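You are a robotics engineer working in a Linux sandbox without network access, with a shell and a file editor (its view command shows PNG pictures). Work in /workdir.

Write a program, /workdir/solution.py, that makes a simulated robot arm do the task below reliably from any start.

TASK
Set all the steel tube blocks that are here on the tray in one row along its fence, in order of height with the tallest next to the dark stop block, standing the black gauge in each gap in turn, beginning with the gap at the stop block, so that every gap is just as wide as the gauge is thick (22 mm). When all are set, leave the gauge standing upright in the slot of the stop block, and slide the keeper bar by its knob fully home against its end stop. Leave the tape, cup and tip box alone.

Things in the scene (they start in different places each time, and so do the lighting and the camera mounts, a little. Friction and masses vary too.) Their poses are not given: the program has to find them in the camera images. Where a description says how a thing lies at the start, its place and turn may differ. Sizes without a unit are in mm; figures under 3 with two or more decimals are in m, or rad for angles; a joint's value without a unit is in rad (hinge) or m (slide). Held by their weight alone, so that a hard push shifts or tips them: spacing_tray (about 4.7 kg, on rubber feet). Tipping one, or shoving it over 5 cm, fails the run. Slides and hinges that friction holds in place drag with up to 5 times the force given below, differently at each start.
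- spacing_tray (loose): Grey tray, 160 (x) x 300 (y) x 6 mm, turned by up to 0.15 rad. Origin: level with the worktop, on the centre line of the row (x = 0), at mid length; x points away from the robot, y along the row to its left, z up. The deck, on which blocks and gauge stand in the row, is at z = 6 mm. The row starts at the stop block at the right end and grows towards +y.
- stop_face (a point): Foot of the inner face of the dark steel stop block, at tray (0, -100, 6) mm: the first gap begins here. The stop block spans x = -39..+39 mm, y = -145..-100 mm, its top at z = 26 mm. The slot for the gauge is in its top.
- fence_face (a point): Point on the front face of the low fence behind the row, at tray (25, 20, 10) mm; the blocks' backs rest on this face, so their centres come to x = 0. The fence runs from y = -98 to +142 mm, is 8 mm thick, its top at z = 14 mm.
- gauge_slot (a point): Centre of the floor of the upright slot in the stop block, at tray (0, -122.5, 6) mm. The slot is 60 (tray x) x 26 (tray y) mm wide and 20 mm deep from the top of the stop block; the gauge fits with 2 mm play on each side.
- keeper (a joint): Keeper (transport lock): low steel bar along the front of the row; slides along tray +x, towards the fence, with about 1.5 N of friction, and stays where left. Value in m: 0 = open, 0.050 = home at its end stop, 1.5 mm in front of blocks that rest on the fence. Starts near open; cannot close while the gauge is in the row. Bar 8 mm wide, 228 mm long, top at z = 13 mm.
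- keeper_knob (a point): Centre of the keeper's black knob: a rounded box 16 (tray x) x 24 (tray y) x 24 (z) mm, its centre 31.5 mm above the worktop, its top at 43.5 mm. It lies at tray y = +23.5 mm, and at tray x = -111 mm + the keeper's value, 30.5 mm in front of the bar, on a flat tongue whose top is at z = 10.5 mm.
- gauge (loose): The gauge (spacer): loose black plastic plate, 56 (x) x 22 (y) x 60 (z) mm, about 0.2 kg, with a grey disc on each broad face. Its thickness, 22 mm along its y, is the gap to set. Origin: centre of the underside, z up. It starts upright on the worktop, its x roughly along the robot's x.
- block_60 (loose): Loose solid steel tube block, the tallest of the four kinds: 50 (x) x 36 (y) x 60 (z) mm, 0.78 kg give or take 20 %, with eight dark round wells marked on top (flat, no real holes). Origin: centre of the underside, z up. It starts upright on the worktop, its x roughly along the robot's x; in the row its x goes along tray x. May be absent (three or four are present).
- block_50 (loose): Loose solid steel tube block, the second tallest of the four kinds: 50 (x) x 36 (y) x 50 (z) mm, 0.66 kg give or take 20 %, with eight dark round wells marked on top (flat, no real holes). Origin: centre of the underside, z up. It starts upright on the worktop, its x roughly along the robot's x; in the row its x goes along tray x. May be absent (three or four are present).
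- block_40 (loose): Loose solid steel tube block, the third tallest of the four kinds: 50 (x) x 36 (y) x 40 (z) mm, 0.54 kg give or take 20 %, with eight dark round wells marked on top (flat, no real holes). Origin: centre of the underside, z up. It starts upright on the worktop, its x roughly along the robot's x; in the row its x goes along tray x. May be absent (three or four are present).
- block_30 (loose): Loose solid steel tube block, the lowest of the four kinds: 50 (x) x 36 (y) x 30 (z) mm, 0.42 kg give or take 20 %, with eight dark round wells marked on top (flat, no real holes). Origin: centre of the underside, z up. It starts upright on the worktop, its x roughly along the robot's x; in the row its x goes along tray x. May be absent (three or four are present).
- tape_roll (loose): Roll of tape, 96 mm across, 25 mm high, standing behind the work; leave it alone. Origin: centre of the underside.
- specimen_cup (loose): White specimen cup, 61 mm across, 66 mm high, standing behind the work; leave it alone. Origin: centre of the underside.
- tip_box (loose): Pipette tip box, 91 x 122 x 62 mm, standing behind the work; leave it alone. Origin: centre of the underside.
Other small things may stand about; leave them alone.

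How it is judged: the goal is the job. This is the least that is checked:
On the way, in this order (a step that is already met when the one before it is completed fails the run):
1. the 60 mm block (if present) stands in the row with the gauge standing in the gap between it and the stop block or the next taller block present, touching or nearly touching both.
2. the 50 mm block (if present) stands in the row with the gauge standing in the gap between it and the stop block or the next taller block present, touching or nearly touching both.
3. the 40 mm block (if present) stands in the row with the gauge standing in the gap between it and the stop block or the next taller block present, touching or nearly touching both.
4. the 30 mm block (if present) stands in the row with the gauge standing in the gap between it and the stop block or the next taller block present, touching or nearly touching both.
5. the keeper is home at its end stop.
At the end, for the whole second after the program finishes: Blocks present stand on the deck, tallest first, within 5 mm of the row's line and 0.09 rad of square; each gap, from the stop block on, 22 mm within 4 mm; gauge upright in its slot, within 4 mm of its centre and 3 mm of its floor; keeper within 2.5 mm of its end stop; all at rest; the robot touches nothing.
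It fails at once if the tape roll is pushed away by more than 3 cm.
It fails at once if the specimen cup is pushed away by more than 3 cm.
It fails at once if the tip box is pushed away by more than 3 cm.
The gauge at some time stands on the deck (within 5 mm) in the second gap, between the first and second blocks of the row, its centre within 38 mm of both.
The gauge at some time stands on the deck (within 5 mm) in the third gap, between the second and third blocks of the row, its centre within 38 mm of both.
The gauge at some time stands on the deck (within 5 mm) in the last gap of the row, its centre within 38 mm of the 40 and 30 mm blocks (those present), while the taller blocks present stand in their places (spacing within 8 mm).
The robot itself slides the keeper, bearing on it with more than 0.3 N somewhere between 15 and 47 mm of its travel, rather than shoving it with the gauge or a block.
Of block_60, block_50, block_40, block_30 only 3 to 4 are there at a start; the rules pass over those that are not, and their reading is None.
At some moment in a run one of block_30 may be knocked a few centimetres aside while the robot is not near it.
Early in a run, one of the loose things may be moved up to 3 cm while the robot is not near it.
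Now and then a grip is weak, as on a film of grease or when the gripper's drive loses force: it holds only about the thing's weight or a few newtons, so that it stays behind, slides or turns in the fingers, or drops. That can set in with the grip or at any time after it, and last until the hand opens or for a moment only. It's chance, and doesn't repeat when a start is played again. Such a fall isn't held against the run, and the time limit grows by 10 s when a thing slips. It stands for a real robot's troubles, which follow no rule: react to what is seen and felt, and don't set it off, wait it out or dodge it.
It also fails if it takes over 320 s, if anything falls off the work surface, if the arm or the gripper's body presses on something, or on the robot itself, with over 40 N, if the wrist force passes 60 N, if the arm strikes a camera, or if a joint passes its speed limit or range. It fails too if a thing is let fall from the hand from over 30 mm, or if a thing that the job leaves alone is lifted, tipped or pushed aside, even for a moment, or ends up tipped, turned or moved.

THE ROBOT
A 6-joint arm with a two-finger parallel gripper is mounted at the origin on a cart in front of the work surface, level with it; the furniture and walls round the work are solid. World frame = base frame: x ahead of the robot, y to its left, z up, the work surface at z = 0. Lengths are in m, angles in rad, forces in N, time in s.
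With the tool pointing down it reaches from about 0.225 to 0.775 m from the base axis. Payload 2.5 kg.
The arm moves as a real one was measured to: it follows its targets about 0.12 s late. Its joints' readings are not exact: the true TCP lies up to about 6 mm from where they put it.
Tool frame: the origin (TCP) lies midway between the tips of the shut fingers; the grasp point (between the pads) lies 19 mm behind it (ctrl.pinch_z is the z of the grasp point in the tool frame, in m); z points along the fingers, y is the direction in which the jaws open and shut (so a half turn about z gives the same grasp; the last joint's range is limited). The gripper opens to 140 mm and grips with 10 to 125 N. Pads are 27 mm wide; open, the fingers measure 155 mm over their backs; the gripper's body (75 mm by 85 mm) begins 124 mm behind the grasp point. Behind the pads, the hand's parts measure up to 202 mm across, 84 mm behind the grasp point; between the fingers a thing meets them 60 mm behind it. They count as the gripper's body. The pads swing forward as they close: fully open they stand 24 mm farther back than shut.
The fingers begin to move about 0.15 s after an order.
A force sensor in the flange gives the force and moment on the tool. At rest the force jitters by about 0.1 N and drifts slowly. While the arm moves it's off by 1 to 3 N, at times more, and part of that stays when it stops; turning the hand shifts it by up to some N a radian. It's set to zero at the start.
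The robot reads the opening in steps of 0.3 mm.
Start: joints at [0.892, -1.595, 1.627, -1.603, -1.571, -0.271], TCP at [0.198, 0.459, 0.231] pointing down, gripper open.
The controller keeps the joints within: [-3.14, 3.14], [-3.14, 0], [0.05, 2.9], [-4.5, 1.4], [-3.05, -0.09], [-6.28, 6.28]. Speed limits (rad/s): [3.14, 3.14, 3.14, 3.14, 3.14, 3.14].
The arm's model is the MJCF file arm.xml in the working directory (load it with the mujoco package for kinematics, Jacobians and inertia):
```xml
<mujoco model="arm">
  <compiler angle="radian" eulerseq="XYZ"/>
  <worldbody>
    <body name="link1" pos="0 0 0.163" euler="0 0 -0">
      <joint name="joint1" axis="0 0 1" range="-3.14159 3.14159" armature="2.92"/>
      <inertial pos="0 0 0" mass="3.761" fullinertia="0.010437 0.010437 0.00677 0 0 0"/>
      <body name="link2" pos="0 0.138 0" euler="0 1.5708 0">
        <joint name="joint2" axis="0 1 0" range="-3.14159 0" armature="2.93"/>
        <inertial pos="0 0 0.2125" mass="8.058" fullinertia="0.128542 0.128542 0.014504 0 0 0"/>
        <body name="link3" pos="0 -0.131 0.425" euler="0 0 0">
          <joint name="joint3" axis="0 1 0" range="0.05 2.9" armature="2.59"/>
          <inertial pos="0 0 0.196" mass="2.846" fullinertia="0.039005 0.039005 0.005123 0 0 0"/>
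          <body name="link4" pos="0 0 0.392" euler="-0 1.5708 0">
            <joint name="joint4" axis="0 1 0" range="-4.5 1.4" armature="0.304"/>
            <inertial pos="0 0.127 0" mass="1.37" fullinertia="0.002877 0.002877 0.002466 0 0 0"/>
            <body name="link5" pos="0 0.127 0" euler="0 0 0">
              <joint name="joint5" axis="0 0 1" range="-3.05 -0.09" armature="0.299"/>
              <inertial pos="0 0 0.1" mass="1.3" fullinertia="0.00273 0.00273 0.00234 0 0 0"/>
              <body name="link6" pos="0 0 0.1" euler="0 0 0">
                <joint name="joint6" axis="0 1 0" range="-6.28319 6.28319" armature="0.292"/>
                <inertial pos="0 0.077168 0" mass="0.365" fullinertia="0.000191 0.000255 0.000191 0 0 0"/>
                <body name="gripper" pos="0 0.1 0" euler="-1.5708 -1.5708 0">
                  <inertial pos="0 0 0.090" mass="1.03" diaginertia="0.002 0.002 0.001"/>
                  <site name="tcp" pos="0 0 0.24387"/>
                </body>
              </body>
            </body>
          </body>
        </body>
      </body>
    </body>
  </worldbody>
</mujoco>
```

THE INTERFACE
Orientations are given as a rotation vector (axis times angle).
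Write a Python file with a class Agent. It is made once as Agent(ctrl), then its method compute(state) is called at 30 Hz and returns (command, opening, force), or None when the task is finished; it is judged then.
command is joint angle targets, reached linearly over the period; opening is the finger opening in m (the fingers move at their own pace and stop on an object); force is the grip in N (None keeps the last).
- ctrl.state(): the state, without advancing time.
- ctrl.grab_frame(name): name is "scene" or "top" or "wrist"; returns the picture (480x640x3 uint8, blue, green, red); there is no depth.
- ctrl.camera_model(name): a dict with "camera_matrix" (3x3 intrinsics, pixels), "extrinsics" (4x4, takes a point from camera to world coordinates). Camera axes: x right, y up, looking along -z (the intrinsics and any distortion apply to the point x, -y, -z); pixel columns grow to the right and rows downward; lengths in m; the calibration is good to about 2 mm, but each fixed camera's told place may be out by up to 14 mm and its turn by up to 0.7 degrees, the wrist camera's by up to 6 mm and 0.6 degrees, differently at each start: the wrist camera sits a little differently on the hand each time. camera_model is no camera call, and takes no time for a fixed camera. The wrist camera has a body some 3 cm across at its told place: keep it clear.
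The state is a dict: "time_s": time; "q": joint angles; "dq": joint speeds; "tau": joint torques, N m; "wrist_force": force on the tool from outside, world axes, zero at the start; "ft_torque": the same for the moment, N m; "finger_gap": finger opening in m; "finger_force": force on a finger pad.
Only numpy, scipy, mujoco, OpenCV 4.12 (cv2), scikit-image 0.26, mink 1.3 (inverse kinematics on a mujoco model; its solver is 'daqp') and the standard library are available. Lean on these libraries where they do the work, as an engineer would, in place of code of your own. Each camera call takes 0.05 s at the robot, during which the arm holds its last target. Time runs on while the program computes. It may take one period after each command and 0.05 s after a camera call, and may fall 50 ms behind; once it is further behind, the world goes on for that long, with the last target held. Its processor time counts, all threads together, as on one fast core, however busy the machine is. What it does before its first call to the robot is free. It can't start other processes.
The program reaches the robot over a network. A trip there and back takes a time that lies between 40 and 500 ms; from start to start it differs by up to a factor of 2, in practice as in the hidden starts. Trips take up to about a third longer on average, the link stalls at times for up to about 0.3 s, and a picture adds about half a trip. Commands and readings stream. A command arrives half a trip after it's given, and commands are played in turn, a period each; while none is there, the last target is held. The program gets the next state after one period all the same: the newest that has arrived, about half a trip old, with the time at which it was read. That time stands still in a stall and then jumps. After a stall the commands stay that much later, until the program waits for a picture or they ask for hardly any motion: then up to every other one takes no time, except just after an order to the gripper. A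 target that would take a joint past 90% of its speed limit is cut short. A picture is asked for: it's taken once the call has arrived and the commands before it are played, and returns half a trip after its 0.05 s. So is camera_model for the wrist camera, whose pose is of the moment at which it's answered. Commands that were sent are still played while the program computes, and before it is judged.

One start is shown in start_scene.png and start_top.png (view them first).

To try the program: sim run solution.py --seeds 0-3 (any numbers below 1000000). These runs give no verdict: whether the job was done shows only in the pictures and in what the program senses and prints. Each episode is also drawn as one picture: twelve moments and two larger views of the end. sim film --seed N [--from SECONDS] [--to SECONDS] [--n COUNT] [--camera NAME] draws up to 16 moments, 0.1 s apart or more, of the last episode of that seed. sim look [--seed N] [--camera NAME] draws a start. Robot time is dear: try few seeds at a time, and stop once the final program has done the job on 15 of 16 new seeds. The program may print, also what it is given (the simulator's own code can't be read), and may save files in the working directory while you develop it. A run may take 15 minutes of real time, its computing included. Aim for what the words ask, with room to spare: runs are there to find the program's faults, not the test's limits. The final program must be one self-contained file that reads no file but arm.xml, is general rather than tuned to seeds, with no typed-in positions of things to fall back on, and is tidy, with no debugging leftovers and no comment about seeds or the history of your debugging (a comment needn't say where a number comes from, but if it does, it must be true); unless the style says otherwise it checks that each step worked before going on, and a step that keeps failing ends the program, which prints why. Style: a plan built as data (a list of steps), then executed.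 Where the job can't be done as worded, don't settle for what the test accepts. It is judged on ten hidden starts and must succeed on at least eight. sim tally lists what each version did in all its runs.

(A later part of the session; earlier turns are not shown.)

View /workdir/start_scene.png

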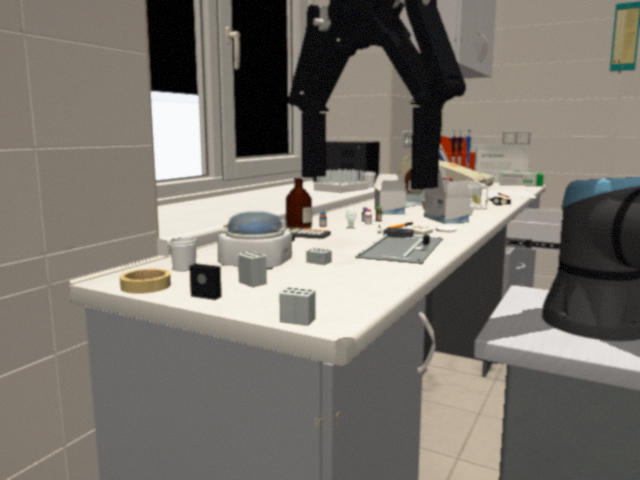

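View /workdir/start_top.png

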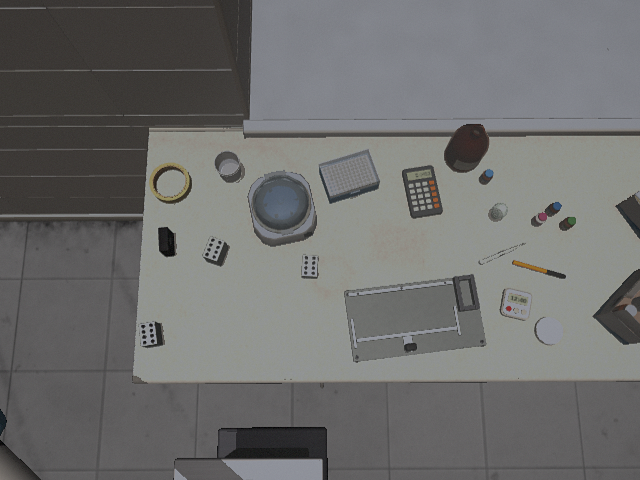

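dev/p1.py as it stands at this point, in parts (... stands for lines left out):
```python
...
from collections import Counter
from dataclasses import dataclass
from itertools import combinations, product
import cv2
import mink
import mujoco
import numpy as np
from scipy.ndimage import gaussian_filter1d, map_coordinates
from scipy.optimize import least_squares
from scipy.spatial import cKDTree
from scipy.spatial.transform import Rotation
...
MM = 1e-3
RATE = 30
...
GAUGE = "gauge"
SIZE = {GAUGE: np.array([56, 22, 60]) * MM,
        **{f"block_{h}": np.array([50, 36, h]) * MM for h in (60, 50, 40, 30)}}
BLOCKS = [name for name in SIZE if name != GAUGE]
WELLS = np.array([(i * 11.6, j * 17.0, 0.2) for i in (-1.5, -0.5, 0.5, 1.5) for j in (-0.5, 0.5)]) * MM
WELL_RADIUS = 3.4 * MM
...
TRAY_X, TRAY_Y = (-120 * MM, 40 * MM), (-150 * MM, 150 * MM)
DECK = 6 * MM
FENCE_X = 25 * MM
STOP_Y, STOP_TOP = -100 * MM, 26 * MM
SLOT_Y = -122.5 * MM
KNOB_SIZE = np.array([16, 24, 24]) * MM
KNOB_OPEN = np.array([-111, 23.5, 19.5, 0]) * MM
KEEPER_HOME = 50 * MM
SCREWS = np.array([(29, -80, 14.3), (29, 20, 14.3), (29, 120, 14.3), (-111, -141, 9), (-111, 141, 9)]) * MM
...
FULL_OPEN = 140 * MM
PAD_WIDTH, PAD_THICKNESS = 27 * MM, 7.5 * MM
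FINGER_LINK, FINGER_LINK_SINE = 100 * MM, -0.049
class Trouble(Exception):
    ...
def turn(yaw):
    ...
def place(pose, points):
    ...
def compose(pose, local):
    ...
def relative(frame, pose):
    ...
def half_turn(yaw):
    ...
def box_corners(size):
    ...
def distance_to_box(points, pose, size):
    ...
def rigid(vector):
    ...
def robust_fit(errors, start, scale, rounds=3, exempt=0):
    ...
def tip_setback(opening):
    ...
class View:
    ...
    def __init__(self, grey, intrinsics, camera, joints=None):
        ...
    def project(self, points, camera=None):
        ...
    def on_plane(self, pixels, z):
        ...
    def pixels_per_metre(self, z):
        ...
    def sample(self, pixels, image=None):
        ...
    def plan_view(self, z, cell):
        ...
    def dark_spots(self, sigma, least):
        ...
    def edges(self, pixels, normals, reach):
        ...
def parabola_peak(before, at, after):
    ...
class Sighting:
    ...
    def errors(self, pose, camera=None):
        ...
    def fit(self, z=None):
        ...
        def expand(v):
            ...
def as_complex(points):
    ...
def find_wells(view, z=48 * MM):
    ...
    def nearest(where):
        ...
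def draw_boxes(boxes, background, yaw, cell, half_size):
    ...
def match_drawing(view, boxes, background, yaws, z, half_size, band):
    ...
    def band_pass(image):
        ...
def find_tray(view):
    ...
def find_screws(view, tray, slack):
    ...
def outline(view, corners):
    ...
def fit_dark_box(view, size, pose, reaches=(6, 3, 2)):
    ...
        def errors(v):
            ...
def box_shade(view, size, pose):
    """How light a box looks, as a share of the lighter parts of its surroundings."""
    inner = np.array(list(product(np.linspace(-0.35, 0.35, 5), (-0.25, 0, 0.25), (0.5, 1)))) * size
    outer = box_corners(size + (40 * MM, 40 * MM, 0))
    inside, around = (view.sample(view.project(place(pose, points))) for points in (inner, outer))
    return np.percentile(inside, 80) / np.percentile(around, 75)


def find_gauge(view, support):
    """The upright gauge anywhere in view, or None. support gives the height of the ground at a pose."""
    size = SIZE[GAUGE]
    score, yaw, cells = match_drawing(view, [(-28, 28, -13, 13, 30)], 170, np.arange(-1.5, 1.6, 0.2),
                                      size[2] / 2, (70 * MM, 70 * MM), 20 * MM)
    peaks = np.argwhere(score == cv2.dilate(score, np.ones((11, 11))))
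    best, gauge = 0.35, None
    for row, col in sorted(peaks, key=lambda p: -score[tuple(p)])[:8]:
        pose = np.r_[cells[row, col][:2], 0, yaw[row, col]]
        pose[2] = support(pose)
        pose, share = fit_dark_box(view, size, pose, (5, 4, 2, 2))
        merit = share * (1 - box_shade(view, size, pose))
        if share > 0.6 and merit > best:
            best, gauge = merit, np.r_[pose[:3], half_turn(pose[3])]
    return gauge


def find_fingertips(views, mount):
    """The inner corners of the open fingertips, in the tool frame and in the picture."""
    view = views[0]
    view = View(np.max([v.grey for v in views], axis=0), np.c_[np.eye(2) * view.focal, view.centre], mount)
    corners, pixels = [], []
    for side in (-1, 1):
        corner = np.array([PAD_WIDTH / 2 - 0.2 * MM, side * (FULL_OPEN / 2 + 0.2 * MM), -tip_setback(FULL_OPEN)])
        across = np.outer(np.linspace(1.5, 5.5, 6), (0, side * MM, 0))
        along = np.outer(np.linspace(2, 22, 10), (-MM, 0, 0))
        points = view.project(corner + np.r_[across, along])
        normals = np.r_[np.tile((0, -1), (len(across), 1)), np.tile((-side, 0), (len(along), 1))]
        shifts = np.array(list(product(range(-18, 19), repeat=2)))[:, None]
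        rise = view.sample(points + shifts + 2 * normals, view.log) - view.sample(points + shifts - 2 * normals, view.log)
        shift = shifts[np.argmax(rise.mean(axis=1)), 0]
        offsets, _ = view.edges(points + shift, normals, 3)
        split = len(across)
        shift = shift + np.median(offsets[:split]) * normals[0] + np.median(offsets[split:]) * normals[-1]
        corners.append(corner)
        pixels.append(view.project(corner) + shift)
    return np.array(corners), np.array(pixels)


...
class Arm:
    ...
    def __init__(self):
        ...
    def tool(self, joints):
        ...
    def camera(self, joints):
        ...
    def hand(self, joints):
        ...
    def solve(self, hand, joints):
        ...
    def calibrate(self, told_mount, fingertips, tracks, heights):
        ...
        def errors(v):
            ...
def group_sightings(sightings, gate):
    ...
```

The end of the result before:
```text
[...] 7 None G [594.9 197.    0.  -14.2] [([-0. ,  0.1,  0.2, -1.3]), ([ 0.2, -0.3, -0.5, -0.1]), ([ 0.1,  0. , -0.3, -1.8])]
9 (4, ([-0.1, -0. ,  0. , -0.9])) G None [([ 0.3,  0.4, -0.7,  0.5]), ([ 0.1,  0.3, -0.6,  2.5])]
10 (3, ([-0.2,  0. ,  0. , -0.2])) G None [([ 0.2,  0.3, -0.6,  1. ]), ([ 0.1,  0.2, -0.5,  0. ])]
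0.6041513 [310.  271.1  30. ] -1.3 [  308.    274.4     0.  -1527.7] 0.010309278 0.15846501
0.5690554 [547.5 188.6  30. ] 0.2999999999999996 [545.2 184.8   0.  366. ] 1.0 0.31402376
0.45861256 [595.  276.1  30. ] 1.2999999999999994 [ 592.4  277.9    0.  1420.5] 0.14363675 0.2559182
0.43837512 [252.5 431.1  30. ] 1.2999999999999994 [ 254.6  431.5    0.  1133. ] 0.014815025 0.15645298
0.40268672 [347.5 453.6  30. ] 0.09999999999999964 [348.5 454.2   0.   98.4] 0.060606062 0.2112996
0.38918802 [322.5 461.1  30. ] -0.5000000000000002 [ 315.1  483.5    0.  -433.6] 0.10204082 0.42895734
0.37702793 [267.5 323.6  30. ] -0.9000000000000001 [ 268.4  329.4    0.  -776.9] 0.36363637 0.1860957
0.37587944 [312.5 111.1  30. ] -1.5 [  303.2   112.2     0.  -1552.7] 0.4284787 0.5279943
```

```bash
cd /workdir/dev; python - <<'E'
s=open('p1.py').read()
s=s.replace("FULL_OPEN / 2 + 0.2 * MM","FULL_OPEN / 2 + 0.45 * MM")
s=s.replace('''def find_gauge(view, support):
    """The upright gauge anywhere in view, or None. support gives the height of the ground at a pose."""''','''def find_gauge(view, support, near=None):
    """The upright gauge, or None. support gives the height of the ground at a pose."""''')
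s=s.replace('''    best, gauge = 0.35, None
''','''    if near is not None:
        peaks = [p for p in peaks if np.linalg.norm(cells[tuple(p)][:2] - near[:2]) < 90 * MM]
    best, gauge = 0.35, None
''')
open('p1.py','w').write(s)
E
cat > p2.py <<'E'


# ---------------------------------------------------------------- the plan

@dataclass(frozen=True)
class Stand:
    """Stand a thing in the row after a block (None: the stop block), slack further on than its place."""
    thing: str
    after: str | None
    slack: float = 0.0


@dataclass(frozen=True)
class Stow:
    """Stand the gauge in its slot."""


@dataclass(frozen=True)
class Keeper:
    """Slide the keeper home, or open."""
    home: bool


@dataclass(frozen=True)
class Inspect:
    """Look over the whole row."""


# Heights and speeds of the hand.
HOVER, OVERVIEW = 105 * MM, 160 * MM
CARRY_HEIGHT, APPROACH_HEIGHT, SLIDE_HEIGHT = 35 * MM, 14 * MM, 1 * MM
FAST, CARRY, NEAR, CREEP = 0.4, 0.16, 0.1, 0.012
TURN_RATE = 1.3
FORCE_LIMIT = 20
FINGER_PLAY = 12 * MM
ASIDE = 12 * MM
TRIES = 5


class Agent:
    def __init__(self, ctrl):
        self.ctrl = ctrl
        self.arm = Arm()
        self.state = ctrl.state()
        self.joints = np.array(self.state["q"])
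        self.hand = self.arm.hand(self.joints)
        self.opening, self.force = FULL_OPEN, 20
        self.rest_force = np.zeros(3)
        self.intrinsics = None
        self.tray = None
        self.keeper = 0.0
        self.poses = {}
        self.row = []
        self.gauged = set()
        self.held, self.in_hand, self.refuge = None, None, None
        self.program = self.run()

    def compute(self, state):
        self.state = state
        try:
            next(self.program)
        except StopIteration:
            return None
        return self.joints, self.opening, self.force

    def say(self, text):
        print(f"[{self.state['time_s']:5.1f} s] {text}")

    # ------------------------------------------------------------ planning and execution

    def run(self):
        failures = Counter()
        try:
            yield from self.survey()
        except Trouble as trouble:
            self.say(f"Stopped: {trouble}.")
            return
        while True:
            try:
                for step in self.make_plan():
                    action = {Stand: self.stand, Stow: self.stow, Keeper: self.slide_keeper, Inspect: self.inspect}
                    yield from action[type(step)](step)
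                self.say("Done: the row is set, the gauge stowed and the keeper home.")
                return
            except Trouble as trouble:
                failures[step] += 1
                self.say(f"{step}: {trouble}.")
            yield from self.recover()
            if failures[step] >= TRIES:
                self.say(f"Stopped: {step} failed {TRIES} times.")
                return

    def make_plan(self):
        """The steps that are still needed, given where things were last seen."""
        plan = []
        gauge = self.poses[GAUGE]
        pairs = list(zip(self.row, [None] + self.row))
        for k, (block, after) in enumerate(pairs):
            place_block, place_gauge = Stand(block, after), Stand(GAUGE, after)
            if block in self.gauged:
                if self.is_met(place_block, 2 * MM):
                    continue
                if self.gauged & set(self.row[k + 1:]):
                    plan.append(place_block)
                    continue
                self.gauged.remove(block)
            if plan or not self.is_met(place_gauge, 1.5 * MM):
                if self.is_in_the_way(block, place_gauge):
                    plan.append(Stand(block, after, ASIDE))
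                if self.needs_regrip(after, plan):
                    plan.append(Stand(GAUGE, after, ASIDE))
                plan.append(place_gauge)
            plan.append(place_block)
        if plan and self.keeper > 15 * MM:
            plan.insert(0, Keeper(home=False))
        if plan or not self.is_stowed():
            plan.append(Stow())
        if len(plan) or self.keeper < KEEPER_HOME - 1 * MM:
            plan += [Inspect(), Keeper(home=True)]
        return plan + [Inspect()]

    def needs_regrip(self, after, plan):
        """The pads are wider than the gauge is thick, so they stick out on one side. Beside a block as tall
        as the gauge that must be the far side, which differs between the gaps before and behind that block."""
        if after is None or SIZE[after][2] < SIZE[GAUGE][2]:
            return False
        return bool(plan) or self.choose_grip(GAUGE)[0] < 0

    def is_in_the_way(self, block, step):
        gauge = self.target(step) + np.r_[turn(self.tray[3]) @ (0, 4 * MM, 0), 0]
        rim = place(gauge, np.array(list(product(np.linspace(-0.5, 0.5, 7), (-0.5, 0.5), (0,)))) * SIZE[GAUGE])
        return distance_to_box(rim, self.poses[block], SIZE[block]).min() < 4 * MM

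    def face(self, block):
        """Tray y of the side of a set block (None: the stop block) on which the next gap begins."""
        return STOP_Y if block is None else relative(self.tray, self.poses[block])[1] + SIZE[block][1] / 2

    def target(self, step):
        size = SIZE[step.thing]
        gap, off_fence = (0.1 * MM, 0.8 * MM) if step.thing == GAUGE else (SIZE[GAUGE][1] + 0.1 * MM, 0.2 * MM)
        y = self.face(step.after) + gap + size[1] / 2 + step.slack
        return compose(self.tray, (FENCE_X - size[0] / 2 - off_fence, y, DECK, 0))

    def is_met(self, step, tolerance):
        error = relative(self.target(step), self.poses[step.thing])
        across = 2 * tolerance if step.thing == GAUGE else tolerance
        return abs(error[0]) < across and abs(error[1]) < tolerance and abs(error[3]) < tolerance / (40 * MM)

    def slot(self):
        return compose(self.tray, (0, SLOT_Y, DECK, 0))

    def is_stowed(self):
        return np.linalg.norm(relative(self.slot(), self.poses[GAUGE])[:3]) < 3 * MM

    def check_row(self):
        for block, after in zip(self.row, [None] + self.row):
            if block in self.gauged and not self.is_met(Stand(block, after), 2 * MM):
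                raise Trouble(f"{block} is out of place")

    # ------------------------------------------------------------ the steps

    def stand(self, step):
        thing = step.thing
        yield from self.pick(thing)
        approach = np.array([-1 * MM, 6 * MM, APPROACH_HEIGHT, 0])
        self.refuge = compose(self.target(step), (-1 * MM, 8 * MM, 0, 0))
        if self.on_tray(self.poses[thing]):
            yield from self.carry([compose(self.target(step), approach)])
        else:
            start, gate = self.poses[thing], compose(self.target(step), approach)
            gate[:2] = place(self.tray, (relative(self.tray, gate)[0], TRAY_Y[1] + 10 * MM, 0))[:2]
            gate[2] = CARRY_HEIGHT
            corner = np.r_[gate[0], start[1], gate[2:]]
            yield from self.carry([corner, gate] if start[0] > gate[0] + 10 * MM else [gate])
            if not self.gauged and thing == GAUGE:
                yield from self.relocate_tray()
                self.refuge = compose(self.target(step), (-1 * MM, 8 * MM, 0, 0))
            yield from self.carry([compose(self.target(step), approach)])
        yield from self.check_hold()
        target = self.target(step)
        yield from self.bring(compose(target, (*approach[:2], SLIDE_HEIGHT, 0)), 0.03)
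        yield from self.bring(compose(target, (0, 0, SLIDE_HEIGHT, 0)), CREEP)
        yield from self.bring(target, CREEP)
        yield from self.release()
        yield from self.locate(thing)
        if not self.is_met(step, 3 * MM if step.slack else 1.2 * MM):
            raise Trouble(f"{thing} missed its place")
        if thing != GAUGE and not step.slack and thing not in self.gauged:
            yield from self.locate(GAUGE)
            if not self.is_met(Stand(GAUGE, step.after), 1.5 * MM):
                raise Trouble("the gauge does not fill the gap")
            self.gauged.add(thing)
            self.say(f"{thing} set, gap {self.gap(thing, step.after) / MM:.1f} mm.")
        self.check_row()

    def gap(self, block, after):
        return self.face(block) - SIZE[block][1] - self.face(after)

    def stow(self, _step):
        yield from self.pick(GAUGE)
        self.refuge = compose(self.slot(), (-73 * MM, 0, 0, 0))
        yield from self.carry([compose(self.slot(), (0, 0, STOP_TOP - DECK + 12 * MM, 0))])
        yield from self.check_hold()
        yield from self.bring(compose(self.slot(), (0, 0, SLIDE_HEIGHT, 0)), 0.025)
        yield from self.bring(self.slot(), CREEP)
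        yield from self.release()
        yield from self.locate(GAUGE)
        if not self.is_stowed():
            raise Trouble("the gauge is not in its slot")

    def slide_keeper(self, step):
        """Push the knob with the shut fingers; at the home end, on until the stop is felt."""
        way = 1 if step.home else -1
        self.opening, self.force = 0, 60

        def behind_knob(value, z=24 * MM):
            return compose(self.tray, (KNOB_OPEN[0] + value - way * (KNOB_SIZE[0] / 2 + PAD_THICKNESS),
                                       KNOB_OPEN[1], z, 0))

        yield from self.locate_keeper()
        start, end = self.keeper - way * 4 * MM, KEEPER_HOME if step.home else 4 * MM
        yield from self.move(behind_knob(start, HOVER), FAST)
        yield from self.move(behind_knob(start), NEAR)
        yield from self.move(behind_knob(end - way * 1 * MM), 0.035)
        if step.home:
            for end in np.arange(0, 4, 0.4) * MM + KEEPER_HOME:
                yield from self.move(behind_knob(end), CREEP)
                yield from self.settle()
                if self.felt() @ turn(self.tray[3])[:, 0] < -11:
                    break
        yield from self.move(behind_knob(end - way * 5 * MM), 0.035, limit=np.inf)
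        yield from self.rise()
        yield from self.locate_keeper()
        if self.keeper < KEEPER_HOME - 1 * MM if step.home else self.keeper > 15 * MM:
            raise Trouble(f"the keeper stands at {self.keeper / MM:.1f} mm")

    def inspect(self, _step):
        yield from self.look_over_row()
        self.check_row()

    def look_over_row(self):
        middle = (STOP_Y + SIZE[GAUGE][1] + len(self.row) * (SIZE[GAUGE][1] + SIZE[BLOCKS[0]][1]) + STOP_Y) / 2
        view = yield from self.look_at(compose(self.tray, (0, middle + 15 * MM, 0, 0)), OVERVIEW)
        seen = self.note_blocks(view)
        for block in self.row:
            if block in self.gauged and block not in seen:
                yield from self.locate(block)

    def recover(self):
        """Put down what is still held, lift the hand clear and look again at what may have moved."""
        try:
            thing, self.held = self.held, None
            yield from self.wait(0.3)
            if thing:
                self.poses[thing] = compose(self.hand, self.in_hand)
                if abs(self.state["finger_gap"] - SIZE[thing][0]) < 3 * MM:
                    yield from self.put_down(thing)
            if self.state["finger_force"] > 1 and self.state["finger_gap"] > 10 * MM:
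                yield from self.open_fingers(self.state["finger_gap"] + FINGER_PLAY)
            yield from self.rise()
            if thing:
                yield from self.locate(thing)
            if self.on_tray(self.poses[GAUGE]) and thing != GAUGE:
                yield from self.locate(GAUGE)
        except Trouble as trouble:
            self.say(f"While recovering: {trouble}.")

    def put_down(self, thing):
        """Lower a thing that sits badly in the hand onto free deck, by feel."""
        hand = compose(self.refuge, relative(self.in_hand, np.zeros(4)))
        if np.linalg.norm(hand[:2] - self.hand[:2]) > 15 * MM:
            yield from self.move(np.r_[self.hand[:2], HOVER + SIZE[thing][2] / 2, self.hand[3]], NEAR, limit=40)
            yield from self.move(np.r_[hand[:2], self.hand[2], hand[3]], CARRY)
        yield from self.move(np.r_[hand[:2], min(self.hand[2], hand[2] + 25 * MM), hand[3]], 0.05)
        self.poses[thing] = self.refuge
        try:
            yield from self.move(hand + (0, 0, 2 * MM, 0), 0.006, limit=12)
        except Trouble:
            pass
        yield from self.open_fingers(SIZE[thing][0] + FINGER_PLAY)

    # ------------------------------------------------------------ handling

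    def choose_grip(self, thing):
        """Shift along the thing's y and depth of a grip across its x that keeps the fingers clear of the others."""
        size, pose = SIZE[thing], self.poses[thing]
        if thing == GAUGE:
            grips = product((4 * MM, -4 * MM), (22 * MM, 17 * MM, 12 * MM, 8 * MM))
        else:
            grips = product(np.array([0, 3, -3, 7, -7, 11, -11]) * MM, (min(26 * MM, size[2] - 12 * MM), 16 * MM, 8 * MM))
        sweep = size[0] / 2 + np.linspace(0, FINGER_PLAY / 2 + PAD_THICKNESS, 5)
        fingers = np.array(list(product(np.r_[sweep, -sweep], np.linspace(-0.5, 0.5, 7) * PAD_WIDTH, (0,))))

        def clearance(grip):
            points, tips = place(pose, fingers + (0, grip[0], 0)), pose[2] + size[2] - grip[1]
            return min([1.2 * MM] + [distance_to_box(points, other, SIZE[name]).min()
                                     for name, other in self.poses.items()
                                     if name != thing and other[2] + SIZE[name][2] > tips - 1.5 * MM])

        return max(grips, key=clearance)

    def pick(self, thing):
        size = SIZE[thing]
        self.opening = size[0] + FINGER_PLAY
        yield from self.locate(thing)
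        shift, depth = self.choose_grip(thing)
        grip = np.array([0, shift, size[2] - depth - tip_setback(size[0]), 0])
        hand = compose(self.poses[thing], grip)
        yield from self.move(np.r_[hand[:2], max(HOVER - 20 * MM, hand[2]), hand[3]], FAST)
        yield from self.wait_for(lambda: abs(self.state["finger_gap"] - self.opening) < 2 * MM, "the fingers to open")
        yield from self.move(hand, NEAR)
        yield from self.wait(0.2)
        self.opening, self.force = 0, 18 if thing == GAUGE else 30
        yield from self.wait_for(lambda: self.state["finger_gap"] < size[0] + 2 * MM, "the fingers to close")
        yield from self.wait(0.35)
        self.held, self.in_hand, self.refuge = thing, -grip, self.poses[thing]
        self.watch(FORCE_LIMIT)

    def bring(self, pose, speed):
        """Move the held thing straight to a pose."""
        yield from self.move(compose(pose, relative(self.in_hand, np.zeros(4))), speed)

    def carry(self, waypoints):
        """Take the held thing through the waypoints, on each leg no higher than what lies under it asks."""
        for goal in waypoints:
            here = compose(self.hand, self.in_hand)
            height = max(goal[2], self.clear_height(here, goal))
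            if height > here[2] + 1 * MM:
                yield from self.bring(np.r_[here[:2], height, here[3]], NEAR)
            elif height < here[2] - 20 * MM:
                yield from self.bring(np.r_[here[:2], height + 15 * MM, here[3]], NEAR)
            yield from self.bring(np.r_[goal[:2], height, goal[3]], CARRY)
        if height > goal[2]:
            yield from self.bring(goal, NEAR)

    def clear_height(self, start, goal):
        """How high the held thing's underside must be on a straight leg."""
        size = SIZE[self.held] + (2 * PAD_THICKNESS, 0, 0)
        rim = np.array(list(product(np.linspace(-0.5, 0.5, 7), np.linspace(-0.5, 0.5, 4), (0,)))) * size
        swept = np.array([place(pose, rim) for pose in np.linspace(start, goal, 40)])
        boxes = [(pose, SIZE[name]) for name, pose in self.poses.items() if name != self.held]
        boxes += [(self.knob(), KNOB_SIZE),
                  (compose(self.tray, (0, SLOT_Y, 0, 0)), np.array([78 * MM, 2 * (STOP_Y - SLOT_Y), STOP_TOP]))]
        tops = [pose[2] + box[2] + 8 * MM for pose, box in boxes if distance_to_box(swept, pose, box).min() < 3 * MM]
        return max(tops + [DECK + APPROACH_HEIGHT if self.on_tray(start) else CARRY_HEIGHT])

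    def check_hold(self):
        """See that the held thing sits in the fingers as it was gripped."""
        view = yield from self.wrist_view()
        thing, expected = self.held, compose(self.hand, self.in_hand)
        self.note_blocks(view)
        if thing == GAUGE:
            pose, share = fit_dark_box(view, SIZE[GAUGE], expected, (4, 2))
            found = [pose] if share > 0.25 else []
        else:
            found = [seen.pose - (0, 0, SIZE[thing][2], 0) for seen in find_wells(view, expected[2] + SIZE[thing][2])]
        errors = [relative(expected, pose) for pose in found]
        self.trace("hold", thing, np.round(np.array(errors) / MM, 1), share if thing == GAUGE else "")
        if not any(abs(e[1]) < 1.2 * MM and abs(e[0]) < 2 * MM and abs(e[2]) < 2.5 * MM for e in errors):
            raise Trouble(f"{thing} has slipped in the fingers")

    def release(self):
        yield from self.wait(0.1)
        thing, self.held = self.held, None
        self.poses[thing] = compose(self.hand, self.in_hand)
        self.trace("release", thing, np.round(self.felt(), 1))
        yield from self.open_fingers(SIZE[thing][0] + FINGER_PLAY)
        yield from self.rise()

    def open_fingers(self, opening):
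        self.opening = min(opening, FULL_OPEN)
        yield from self.wait_for(lambda: self.state["finger_gap"] > self.opening - 4 * MM, "the fingers to open")

    # ------------------------------------------------------------ looking

    def grab(self, name):
        return cv2.cvtColor(self.ctrl.grab_frame(name), cv2.COLOR_BGR2GRAY).astype(np.float32)

    def top_view(self):
        model = self.ctrl.camera_model("top")
        return View(self.grab("top"), model["camera_matrix"], model["extrinsics"])

    def wrist_view(self):
        """A picture taken with the arm at rest."""
        for _ in range(4):
            yield from self.wait(0.35)
            grey = self.grab("wrist")
            self.state = self.ctrl.state()
            if np.abs(self.state["q"] - self.joints).max() < 3e-4:
                break
        joints = np.array(self.state["q"])
        if self.held is None:
            self.rest_force = np.array(self.state["wrist_force"])
        return View(grey, self.intrinsics, self.arm.camera(joints), joints)

    def look_at(self, pose, z=HOVER, yaw=None):
        """A picture from straight above a place."""
        yaw = self.tray[3] if yaw is None else yaw
        position = pose[:2] + (turn(yaw) @ (0, self.arm.mount[0, 3], 0))[:2]
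        position *= min(1, 0.73 / np.linalg.norm(position))
        if self.hand[2] < HOVER - 1 * MM:
            yield from self.rise()
        yield from self.move(np.r_[position, z, yaw], FAST)
        return (yield from self.wrist_view())

    def survey(self):
        """Find everything, and calibrate the wrist camera and the joints on what is seen."""
        model = self.ctrl.camera_model("wrist")
        self.intrinsics = model["camera_matrix"]
        told_mount = np.linalg.inv(self.arm.tool(self.joints)) @ model["extrinsics"]
        self.arm.mount = told_mount
        self.home = self.hand
        top = self.top_view()
        self.tray = find_tray(top)
        gauge = find_gauge(top, self.support)
        blocks = [seen.pose for seen in find_wells(top)]
        if gauge is None or not blocks:
            raise Trouble("the top camera does not show the gauge and the blocks")
        self.poses[GAUGE] = gauge
        group = (np.min(blocks, axis=0) + np.max(blocks, axis=0)) / 2
        plate = compose(self.tray, (-30 * MM, -20 * MM, 0, 0))
        views, screws = [], []
        for where, z, yaw in ((group, OVERVIEW + 30 * MM, np.pi / 2), (plate, OVERVIEW, np.pi / 2),
                              (plate, OVERVIEW, 0), (compose(plate, (0, 50 * MM, 0, 0)), HOVER, 0),
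                              (group, OVERVIEW + 30 * MM, 0), (group, HOVER + 15 * MM, 0)):
            views.append((yield from self.look_at(where, z, yaw)))
            if where is not group:
                screws.append(find_screws(views[-1], find_tray(views[-1]), 8 * MM))
        screws = [seen for seen in screws if seen]
        if not screws:
            raise Trouble("the tray's screws were not found")
        wells = [seen for view in views for seen in find_wells(view)]
        fingertips = find_fingertips(views, told_mount)
        for gate in (12 * MM, 2 * MM):
            trays, tops = group_sightings(screws, gate), group_sightings(wells, gate)
            poses = self.arm.calibrate(told_mount, fingertips, trays + tops, [0] * len(trays) + [None] * len(tops))
            for seen in screws:
                seen.pose = seen.fit(z=0)
            for seen in wells:
                seen.pose = seen.fit()
        self.tray = next(pose for pose, track in zip(poses, trays) if track[-1] is screws[-1])
        self.hand = self.arm.hand(self.joints)
        for view in views:
            self.note_blocks(view)
        self.row = [block for block in BLOCKS if block in self.poses]
        self.trace("cal", [len(t) for t in trays + tops], np.round(poses / MM, 1).tolist(), np.round(self.arm.offsets / MM, 1),
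                   np.round((self.arm.mount - told_mount)[:3, 3] / MM, 1))
        if len(self.row) < max(3, len(blocks)):
            raise Trouble(f"only {self.row} could be measured")
        self.say(f"Found {', '.join(self.row)}.")

    def on_tray(self, pose):
        x, y = relative(self.tray, pose)[:2]
        return TRAY_X[0] < x < TRAY_X[1] and TRAY_Y[0] < y < TRAY_Y[1]

    def support(self, pose):
        return DECK if self.on_tray(pose) else 0.0

    def knob(self):
        return compose(self.tray, KNOB_OPEN + (self.keeper, 0, 0, 0))

    def note_blocks(self, view):
        """Note the poses of the standing blocks in view, told apart by their heights. Returns their names."""
        names = []
        for seen in find_wells(view):
            if self.held and np.linalg.norm(seen.pose[:2] - self.hand[:2]) < 25 * MM:
                continue
            ground = self.support(seen.pose)
            misfit = {name: abs(seen.pose[2] - ground - SIZE[name][2]) for name in self.row or BLOCKS}
            name = min(misfit, key=misfit.get)
            if misfit[name] < 4 * MM and name != self.held:
                self.poses[name] = seen.fit(z=ground + SIZE[name][2]) - (0, 0, SIZE[name][2], 0)
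                names.append(name)
        return names

    def note_gauge(self, view):
        pose = self.poses[GAUGE].copy()
        pose[2] = self.support(pose)
        pose, share = fit_dark_box(view, SIZE[GAUGE], pose, (4, 2, 2))
        self.trace("gauge", np.round(relative(self.tray, pose) / MM, 1), round(share, 2), round(box_shade(view, SIZE[GAUGE], pose), 2))
        if share < 0.6:
            pose = find_gauge(view, self.support, near=pose)
        if pose is not None:
            self.poses[GAUGE] = pose
        return pose is not None

    def locate(self, thing):
        """Measure a thing from straight above, searching for it if it is not where it was."""
        searched = False
        for _ in range(4):
            before = self.poses[thing]
            view = self.last_view if self.is_above(before) else (yield from self.look_at(before))
            self.last_view = view
            found = thing in self.note_blocks(view) or thing == GAUGE and self.note_gauge(view)
            if found and np.linalg.norm(self.poses[thing][:2] - before[:2]) < (15 if thing == GAUGE else 40) * MM:
                if thing != GAUGE:
                    self.trace(thing, np.round(relative(self.tray, self.poses[thing]) / MM, 1))
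                return
            if not found:
                if searched:
                    break
                searched = True
                yield from self.search(thing)
        raise Trouble(f"{thing} was not found standing upright")

    last_view = None

    def is_above(self, pose):
        """Whether the last picture was taken from above this pose, and the arm has not moved since."""
        view = self.last_view
        return (view is not None and np.abs(view.joints - self.joints).max() < 1e-3
                and abs(relative(self.tray, np.r_[view.camera[:3, 3], 0])[1] - relative(self.tray, pose)[1]) < 5 * MM
                and np.linalg.norm(view.camera[:2, 3] - pose[:2]) < 30 * MM)

    def search(self, thing):
        """Look for a lost thing with the top camera, the arm out of its way."""
        yield from self.move(np.r_[self.hand[:2], OVERVIEW, self.hand[3]], FAST)
        yield from self.move(np.r_[self.home[:3], self.hand[3]], FAST)
        yield from self.wait(0.3)
        top = self.top_view()
        if thing == GAUGE:
            pose = find_gauge(top, self.support)
        else:
            others = [pose for name, pose in self.poses.items() if name not in (thing, GAUGE)]
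            pose = max((seen.pose for seen in find_wells(top)), default=None,
                       key=lambda p: min(np.linalg.norm(p[:2] - other[:2]) for other in others))
        if pose is not None:
            self.poses[thing] = pose

    def relocate_tray(self):
        """With the gauge in hand at the tray's end: see whether the tray is still where it was."""
        yield from self.carry([compose(self.tray, (0, 40 * MM, CARRY_HEIGHT, 0))])
        view = yield from self.wrist_view()
        seen = find_screws(view, self.tray, 3 * MM) or find_screws(view, find_tray(view), 8 * MM)
        self.trace("tray", seen and (len(seen.marks), np.round((seen.pose - self.tray) / MM, 1)))
        if seen and np.linalg.norm(place(seen.pose, seen.marks) - place(self.tray, seen.marks), axis=1).mean() > 0.7 * MM:
            self.tray = seen.pose

    def locate_keeper(self):
        view = yield from self.look_at(compose(self.knob(), (-20 * MM, 0, 0, 0)))
        poses = [compose(self.tray, KNOB_OPEN + (value, 0, 0, 0)) for value in np.arange(0, 53, 2) * MM]
        darkest = min(poses, key=lambda pose: view.sample(view.project(place(pose, box_corners(KNOB_SIZE * (0.7, 0.6, 1))))).mean())
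        pose, share = fit_dark_box(view, KNOB_SIZE, darkest, (5, 3, 2))
        self.keeper = relative(self.tray, pose)[0] - KNOB_OPEN[0]
        self.trace("knob", np.round(relative(self.tray, pose) / MM, 1), share, round(self.keeper / MM, 1))
        if share < 0.3:
            raise Trouble("the keeper's knob was not found")

    # ------------------------------------------------------------ moving

    def felt(self):
        return self.state["wrist_force"] - self.rest_force

    def watch(self, limit):
        """Raise Trouble if the held thing is gone, or if the hand meets resistance (and then give way)."""
        if self.held and abs(self.state["finger_gap"] - SIZE[self.held][0]) > 3 * MM:
            raise Trouble(f"{self.held} is not between the fingers")
        if np.linalg.norm(self.felt()) > limit:
            self.joints = np.array(self.state["q"])
            self.hand = self.arm.hand(self.joints)
            raise Trouble(f"the hand met a force of {np.round(self.felt())} N")

    def move(self, goal, speed, limit=FORCE_LIMIT):
        """Move the hand along a straight line with smooth ramps."""
        start = self.hand
        distance, angle = np.linalg.norm(goal[:3] - start[:3]), abs(goal[3] - start[3])
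        cruise = max(distance / speed, angle / TURN_RATE)
        ramp = np.hanning(round(RATE * (0.3 + min(0.2, 2 * distance))))[1:-1]
        progress = np.cumsum(np.convolve(np.ones(int(cruise * RATE) + 1), ramp))
        for share in progress / progress[-1]:
            self.hand = start + share * (goal - start)
            self.joints = self.arm.solve(self.hand, self.joints)
            yield
            self.watch(limit)

    def rise(self):
        yield from self.move(np.r_[self.hand[:2], max(self.hand[2], HOVER), self.hand[3]], 0.15, limit=np.inf)

    def wait(self, seconds):
        for _ in range(round(seconds * RATE)):
            yield

    def wait_for(self, condition, what, timeout=4):
        for _ in range(timeout * RATE):
            if condition():
                return
            yield
        raise Trouble(f"waited in vain for {what}")

    def settle(self):
        """Wait until the readings show the effect of the last command."""
        yield from self.wait(0.2)
        self.grab("wrist")
        self.state = self.ctrl.state()
        self.trace("settle", np.round(self.felt(), 1))

    def trace(self, *a):
        pass
E
cat > tail.py <<'E'

import pickle as _pk, time as _tm, os as _os
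_Base=Agent
class Agent(_Base):
    def __init__(s,ctrl):
        s.rec=[]; s.log=[]; s.tag=str(int(_tm.time()*10)%10**7)+'_'+str(_os.getpid()); np.set_printoptions(suppress=True,linewidth=200); print('tag',s.tag); super().__init__(ctrl)
    def trace(s,*a): print(f"   {s.state['time_s']:5.1f} #{len(s.rec)-1}",*a)
    def wrist_view(s):
        v=yield from super().wrist_view()
        s.rec.append(dict(t=s.state['time_s'],g=v.grey.astype(np.uint8),cam=v.camera,q=v.joints,K=s.intrinsics,tray=s.tray,poses=dict(s.poses),held=s.held,hand=s.hand,in_hand=s.in_hand,mount=s.arm.mount,off=s.arm.offsets)); return v
    def top_view(s):
        v=super().top_view(); s.rec.append(dict(t=s.state['time_s'],g=v.grey.astype(np.uint8),cam=v.camera,K=np.c_[np.eye(2)*v.focal,v.centre],top=1,tray=s.tray,poses=dict(s.poses))); return v
    def compute(s,st):
        r=None
        try:
            r=super().compute(st)
            s.log.append([st['time_s'],*s.hand,*st['wrist_force'],st['finger_gap'],st['finger_force'],s.opening,s.held is not None])
            if st['time_s']>315: r=None
        finally:
            if r is None: _pk.dump((s.rec,np.array(s.log)),open(f'data/run_{s.tag}.pk','wb'))
        return r
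E
cd ..; cat dev/p1.py dev/p2.py dev/tail.py > dev/dbg.py; time sim run dev/dbg.py --seeds 2
```

```text
seed 2: ran (166.97 s, 1.32 s of it while the program computed)
  peaks (forces smoothed over 0.04 s; joint_speed as a share of its limit): {'wrist_N': 27.08, 'joint_speed': 0.46}
  printed:
    tag 2225424_1502
        10.6 #6 cal [2, 6, 3, 3, 4] [[535.9, -207.9, 0.0, -127.0], [511.1, -0.5, 39.9, 121.5], [464.1, 178.3, 29.7, -524.8], [566.6, 89.3, 60.1, 28.6], [421.9, 83.4, 50.1, -17.4]] [ 0.   4.6  2.5 -4.3 -0.9  5.8] [ 5.3 -0.6 -1.3]
    [ 10.6 s] Found block_60, block_50, block_40, block_30.
        12.3 #7 gauge [  17.4  415.9   -0.  -148.8] 0.11 0.58
        13.2 #8 gauge [  2.2 408.4  -0.  108.5] 0.69 0.26
    [ 14.4 s] Stand(thing='gauge', after=None, slack=0.0): the hand met a force of [-0. -2. 34.] N.
        16.5 #9 gauge [  7.5 408.8  -0.  109.6] 0.98 0.26
        24.7 #10 tray None
        26.6 #11 hold gauge [[ 0.3 -0.2  0.   0.9]] 0.6666667
        28.4 #11 release gauge [-1.3  1.7  4.3]
        30.5 #12 gauge [ -3.4 -89.    6.    1. ] 0.95 0.26
        32.4 #13 block_60 [ -7.3 298.9  -0.  151.1]
        41.7 #14 hold block_60 [[-0.6  0.3 -1.8  3. ]] 
        43.5 #14 release block_60 [-2.9  3.2  7.2]
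        45.7 #15 block_60 [ -0.2 -59.8   6.    3.8]
        46.6 #16 gauge [ -3.1 -88.8   6.    4.2] 0.92 0.26
    [ 46.6 s] block_60 set, gap 22.0 mm.
        46.6 #16 gauge [ -3.1 -88.8   6.    4.2] 0.92 0.26
        52.0 #17 hold gauge [[ 0.2 -0.3  0.  -0.5]] 0.61670935
        53.9 #17 release gauge [-0.8  0.6  1.5]
        56.0 #18 gauge [ -3.8 -18.8   6.   -1. ] 0.98 0.27
        56.0 #18 gauge [ -3.8 -18.8   6.   -1. ] 0.98 0.27
        59.4 #19 hold gauge [[ 0.2 -0.2  0.   2.8]] 0.405052
        61.2 #19 release gauge [-1.1  1.3  2. ]
        63.3 #20 gauge [ -3.5 -30.9   6.    1.1] 0.98 0.27
        65.1 #21 block_50 [-150.1  274.4   -0.   111.7]
        73.8 #22 hold block_50 [[  1.  -64.2  -3.9   4.5]
     [ -0.5   0.4  -1.7  -1.2]] 
        75.7 #22 release block_50 [-3.3  2.7  7.1]
        77.9 #23 block_50 [-0.2 -1.9  6.  -3.6]
        78.7 #24 gauge [ -3.3 -30.9   6.    0.5] 0.91 0.27
    [ 78.7 s] block_50 set, gap 22.1 mm.
        78.7 #24 gauge [ -3.3 -30.9   6.    0.5] 0.91 0.27
        83.8 #25 hold gauge [] 0.022727273
    [ 83.8 s] Stand(thing='gauge', after='block_50', slack=0.0): gauge has slipped in the fingers.
        88.6 #26 gauge [-4.5 35.3  6.   1.7] 0.96 0.26
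        88.6 #26 gauge [-4.5 35.3  6.   1.7] 0.96 0.26
        91.9 #27 hold gauge [[-0.7 -0.8  0.   4. ]] 0.46365163
        93.8 #27 release gauge [-1.1  1.7  2. ]
        95.9 #28 gauge [-3.8 27.1  6.   1.3] 0.98 0.27
        97.2 #29 block_40 [-50.9 202.6  -0.  249.6]
    [100.3 s] Stand(thing='block_40', after='block_50', slack=0.0): block_40 is not between the fingers.
       102.3 #30 block_40 [-51.4 202.6  -0.  250.2]
       103.6 #31 gauge [-3.5 27.   6.   0.8] 0.99 0.25
       105.0 #32 block_40 [-51.3 202.6  -0.  251.8]
       112.2 #33 hold block_40 [[   1.  -122.2    6.4    0.2]
     [   1.1  -64.2   -4.     1.5]
     [  -0.6    0.4   -1.8   -0.4]] 
       114.0 #33 release block_40 [-2.6  3.2  7.3]
       116.3 #34 block_40 [-0.3 56.2  6.   1.7]
       117.2 #35 gauge [-3.4 27.1  6.   2.2] 0.96 0.27
    [117.2 s] block_40 set, gap 22.1 mm.
       117.2 #35 gauge [-3.4 27.1  6.   2.2] 0.96 0.27
       122.1 #36 hold gauge [[ 0.3 -0.2  0.  -5.2]] 0.68115944
       124.0 #36 release gauge [-0.4 -0.3  1.3]
       126.0 #37 gauge [-3.8 85.5  6.  -1.8] 0.98 0.26
       127.6 #38 block_30 [ -78.3  352.5   -0.  -395.6]
       135.3 #39 hold block_30 [[   1.   -64.2   -3.8    2.5]
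     [   1.1 -122.2    6.4    1.4]
     [  -0.5    0.4   -1.8   -0.6]] 
       137.1 #39 release block_30 [-1.5  1.9  5.1]
       139.4 #40 block_30 [ -0.2 114.3   6.   -2.5]
       140.3 #41 gauge [-3.9 85.1  6.  -0.7] 0.96 0.26
    [140.3 s] block_30 set, gap 22.1 mm.
       140.3 #41 gauge [-3.9 85.1  6.  -0.7] 0.96 0.26
       146.3 #42 hold gauge [[ 0.2 -0.2  0.  -0.8]] 0.44680852
       148.3 #42 release gauge [-1.2  0.7  2.4]
       150.4 #43 gauge [   0.7 -122.4    6.     2. ] 0.91 0.26
       152.9 #45 block_60 [ -0.2 -60.    6.    1.3]
       154.2 #46 knob [-110.2   23.6   19.5   -3.1] 0.8541667 0.8
       158.4 #46 settle [-6.7  1.9  5.7]
       159.0 #46 settle [-6.8  2.1  5.9]
       159.6 #46 settle [-6.8  1.8  6.1]
       160.2 #46 settle [-9.   2.6  7.9]
       160.8 #46 settle [-11.9   3.1  10.4]
       163.2 #47 knob [-61.2  23.5  19.5  -6.1] 0.8913044 49.8
       165.7 #49 block_60 [ -0.2 -60.    6.    2.3]
    [165.7 s] Done: the row is set, the gauge stowed and the keeper home.
seed 2 drawn, picture: /workdir/pics/film_3_2.png
1 run

real	3m38.583s
user	0m0.034s
sys	0m0.008s
```

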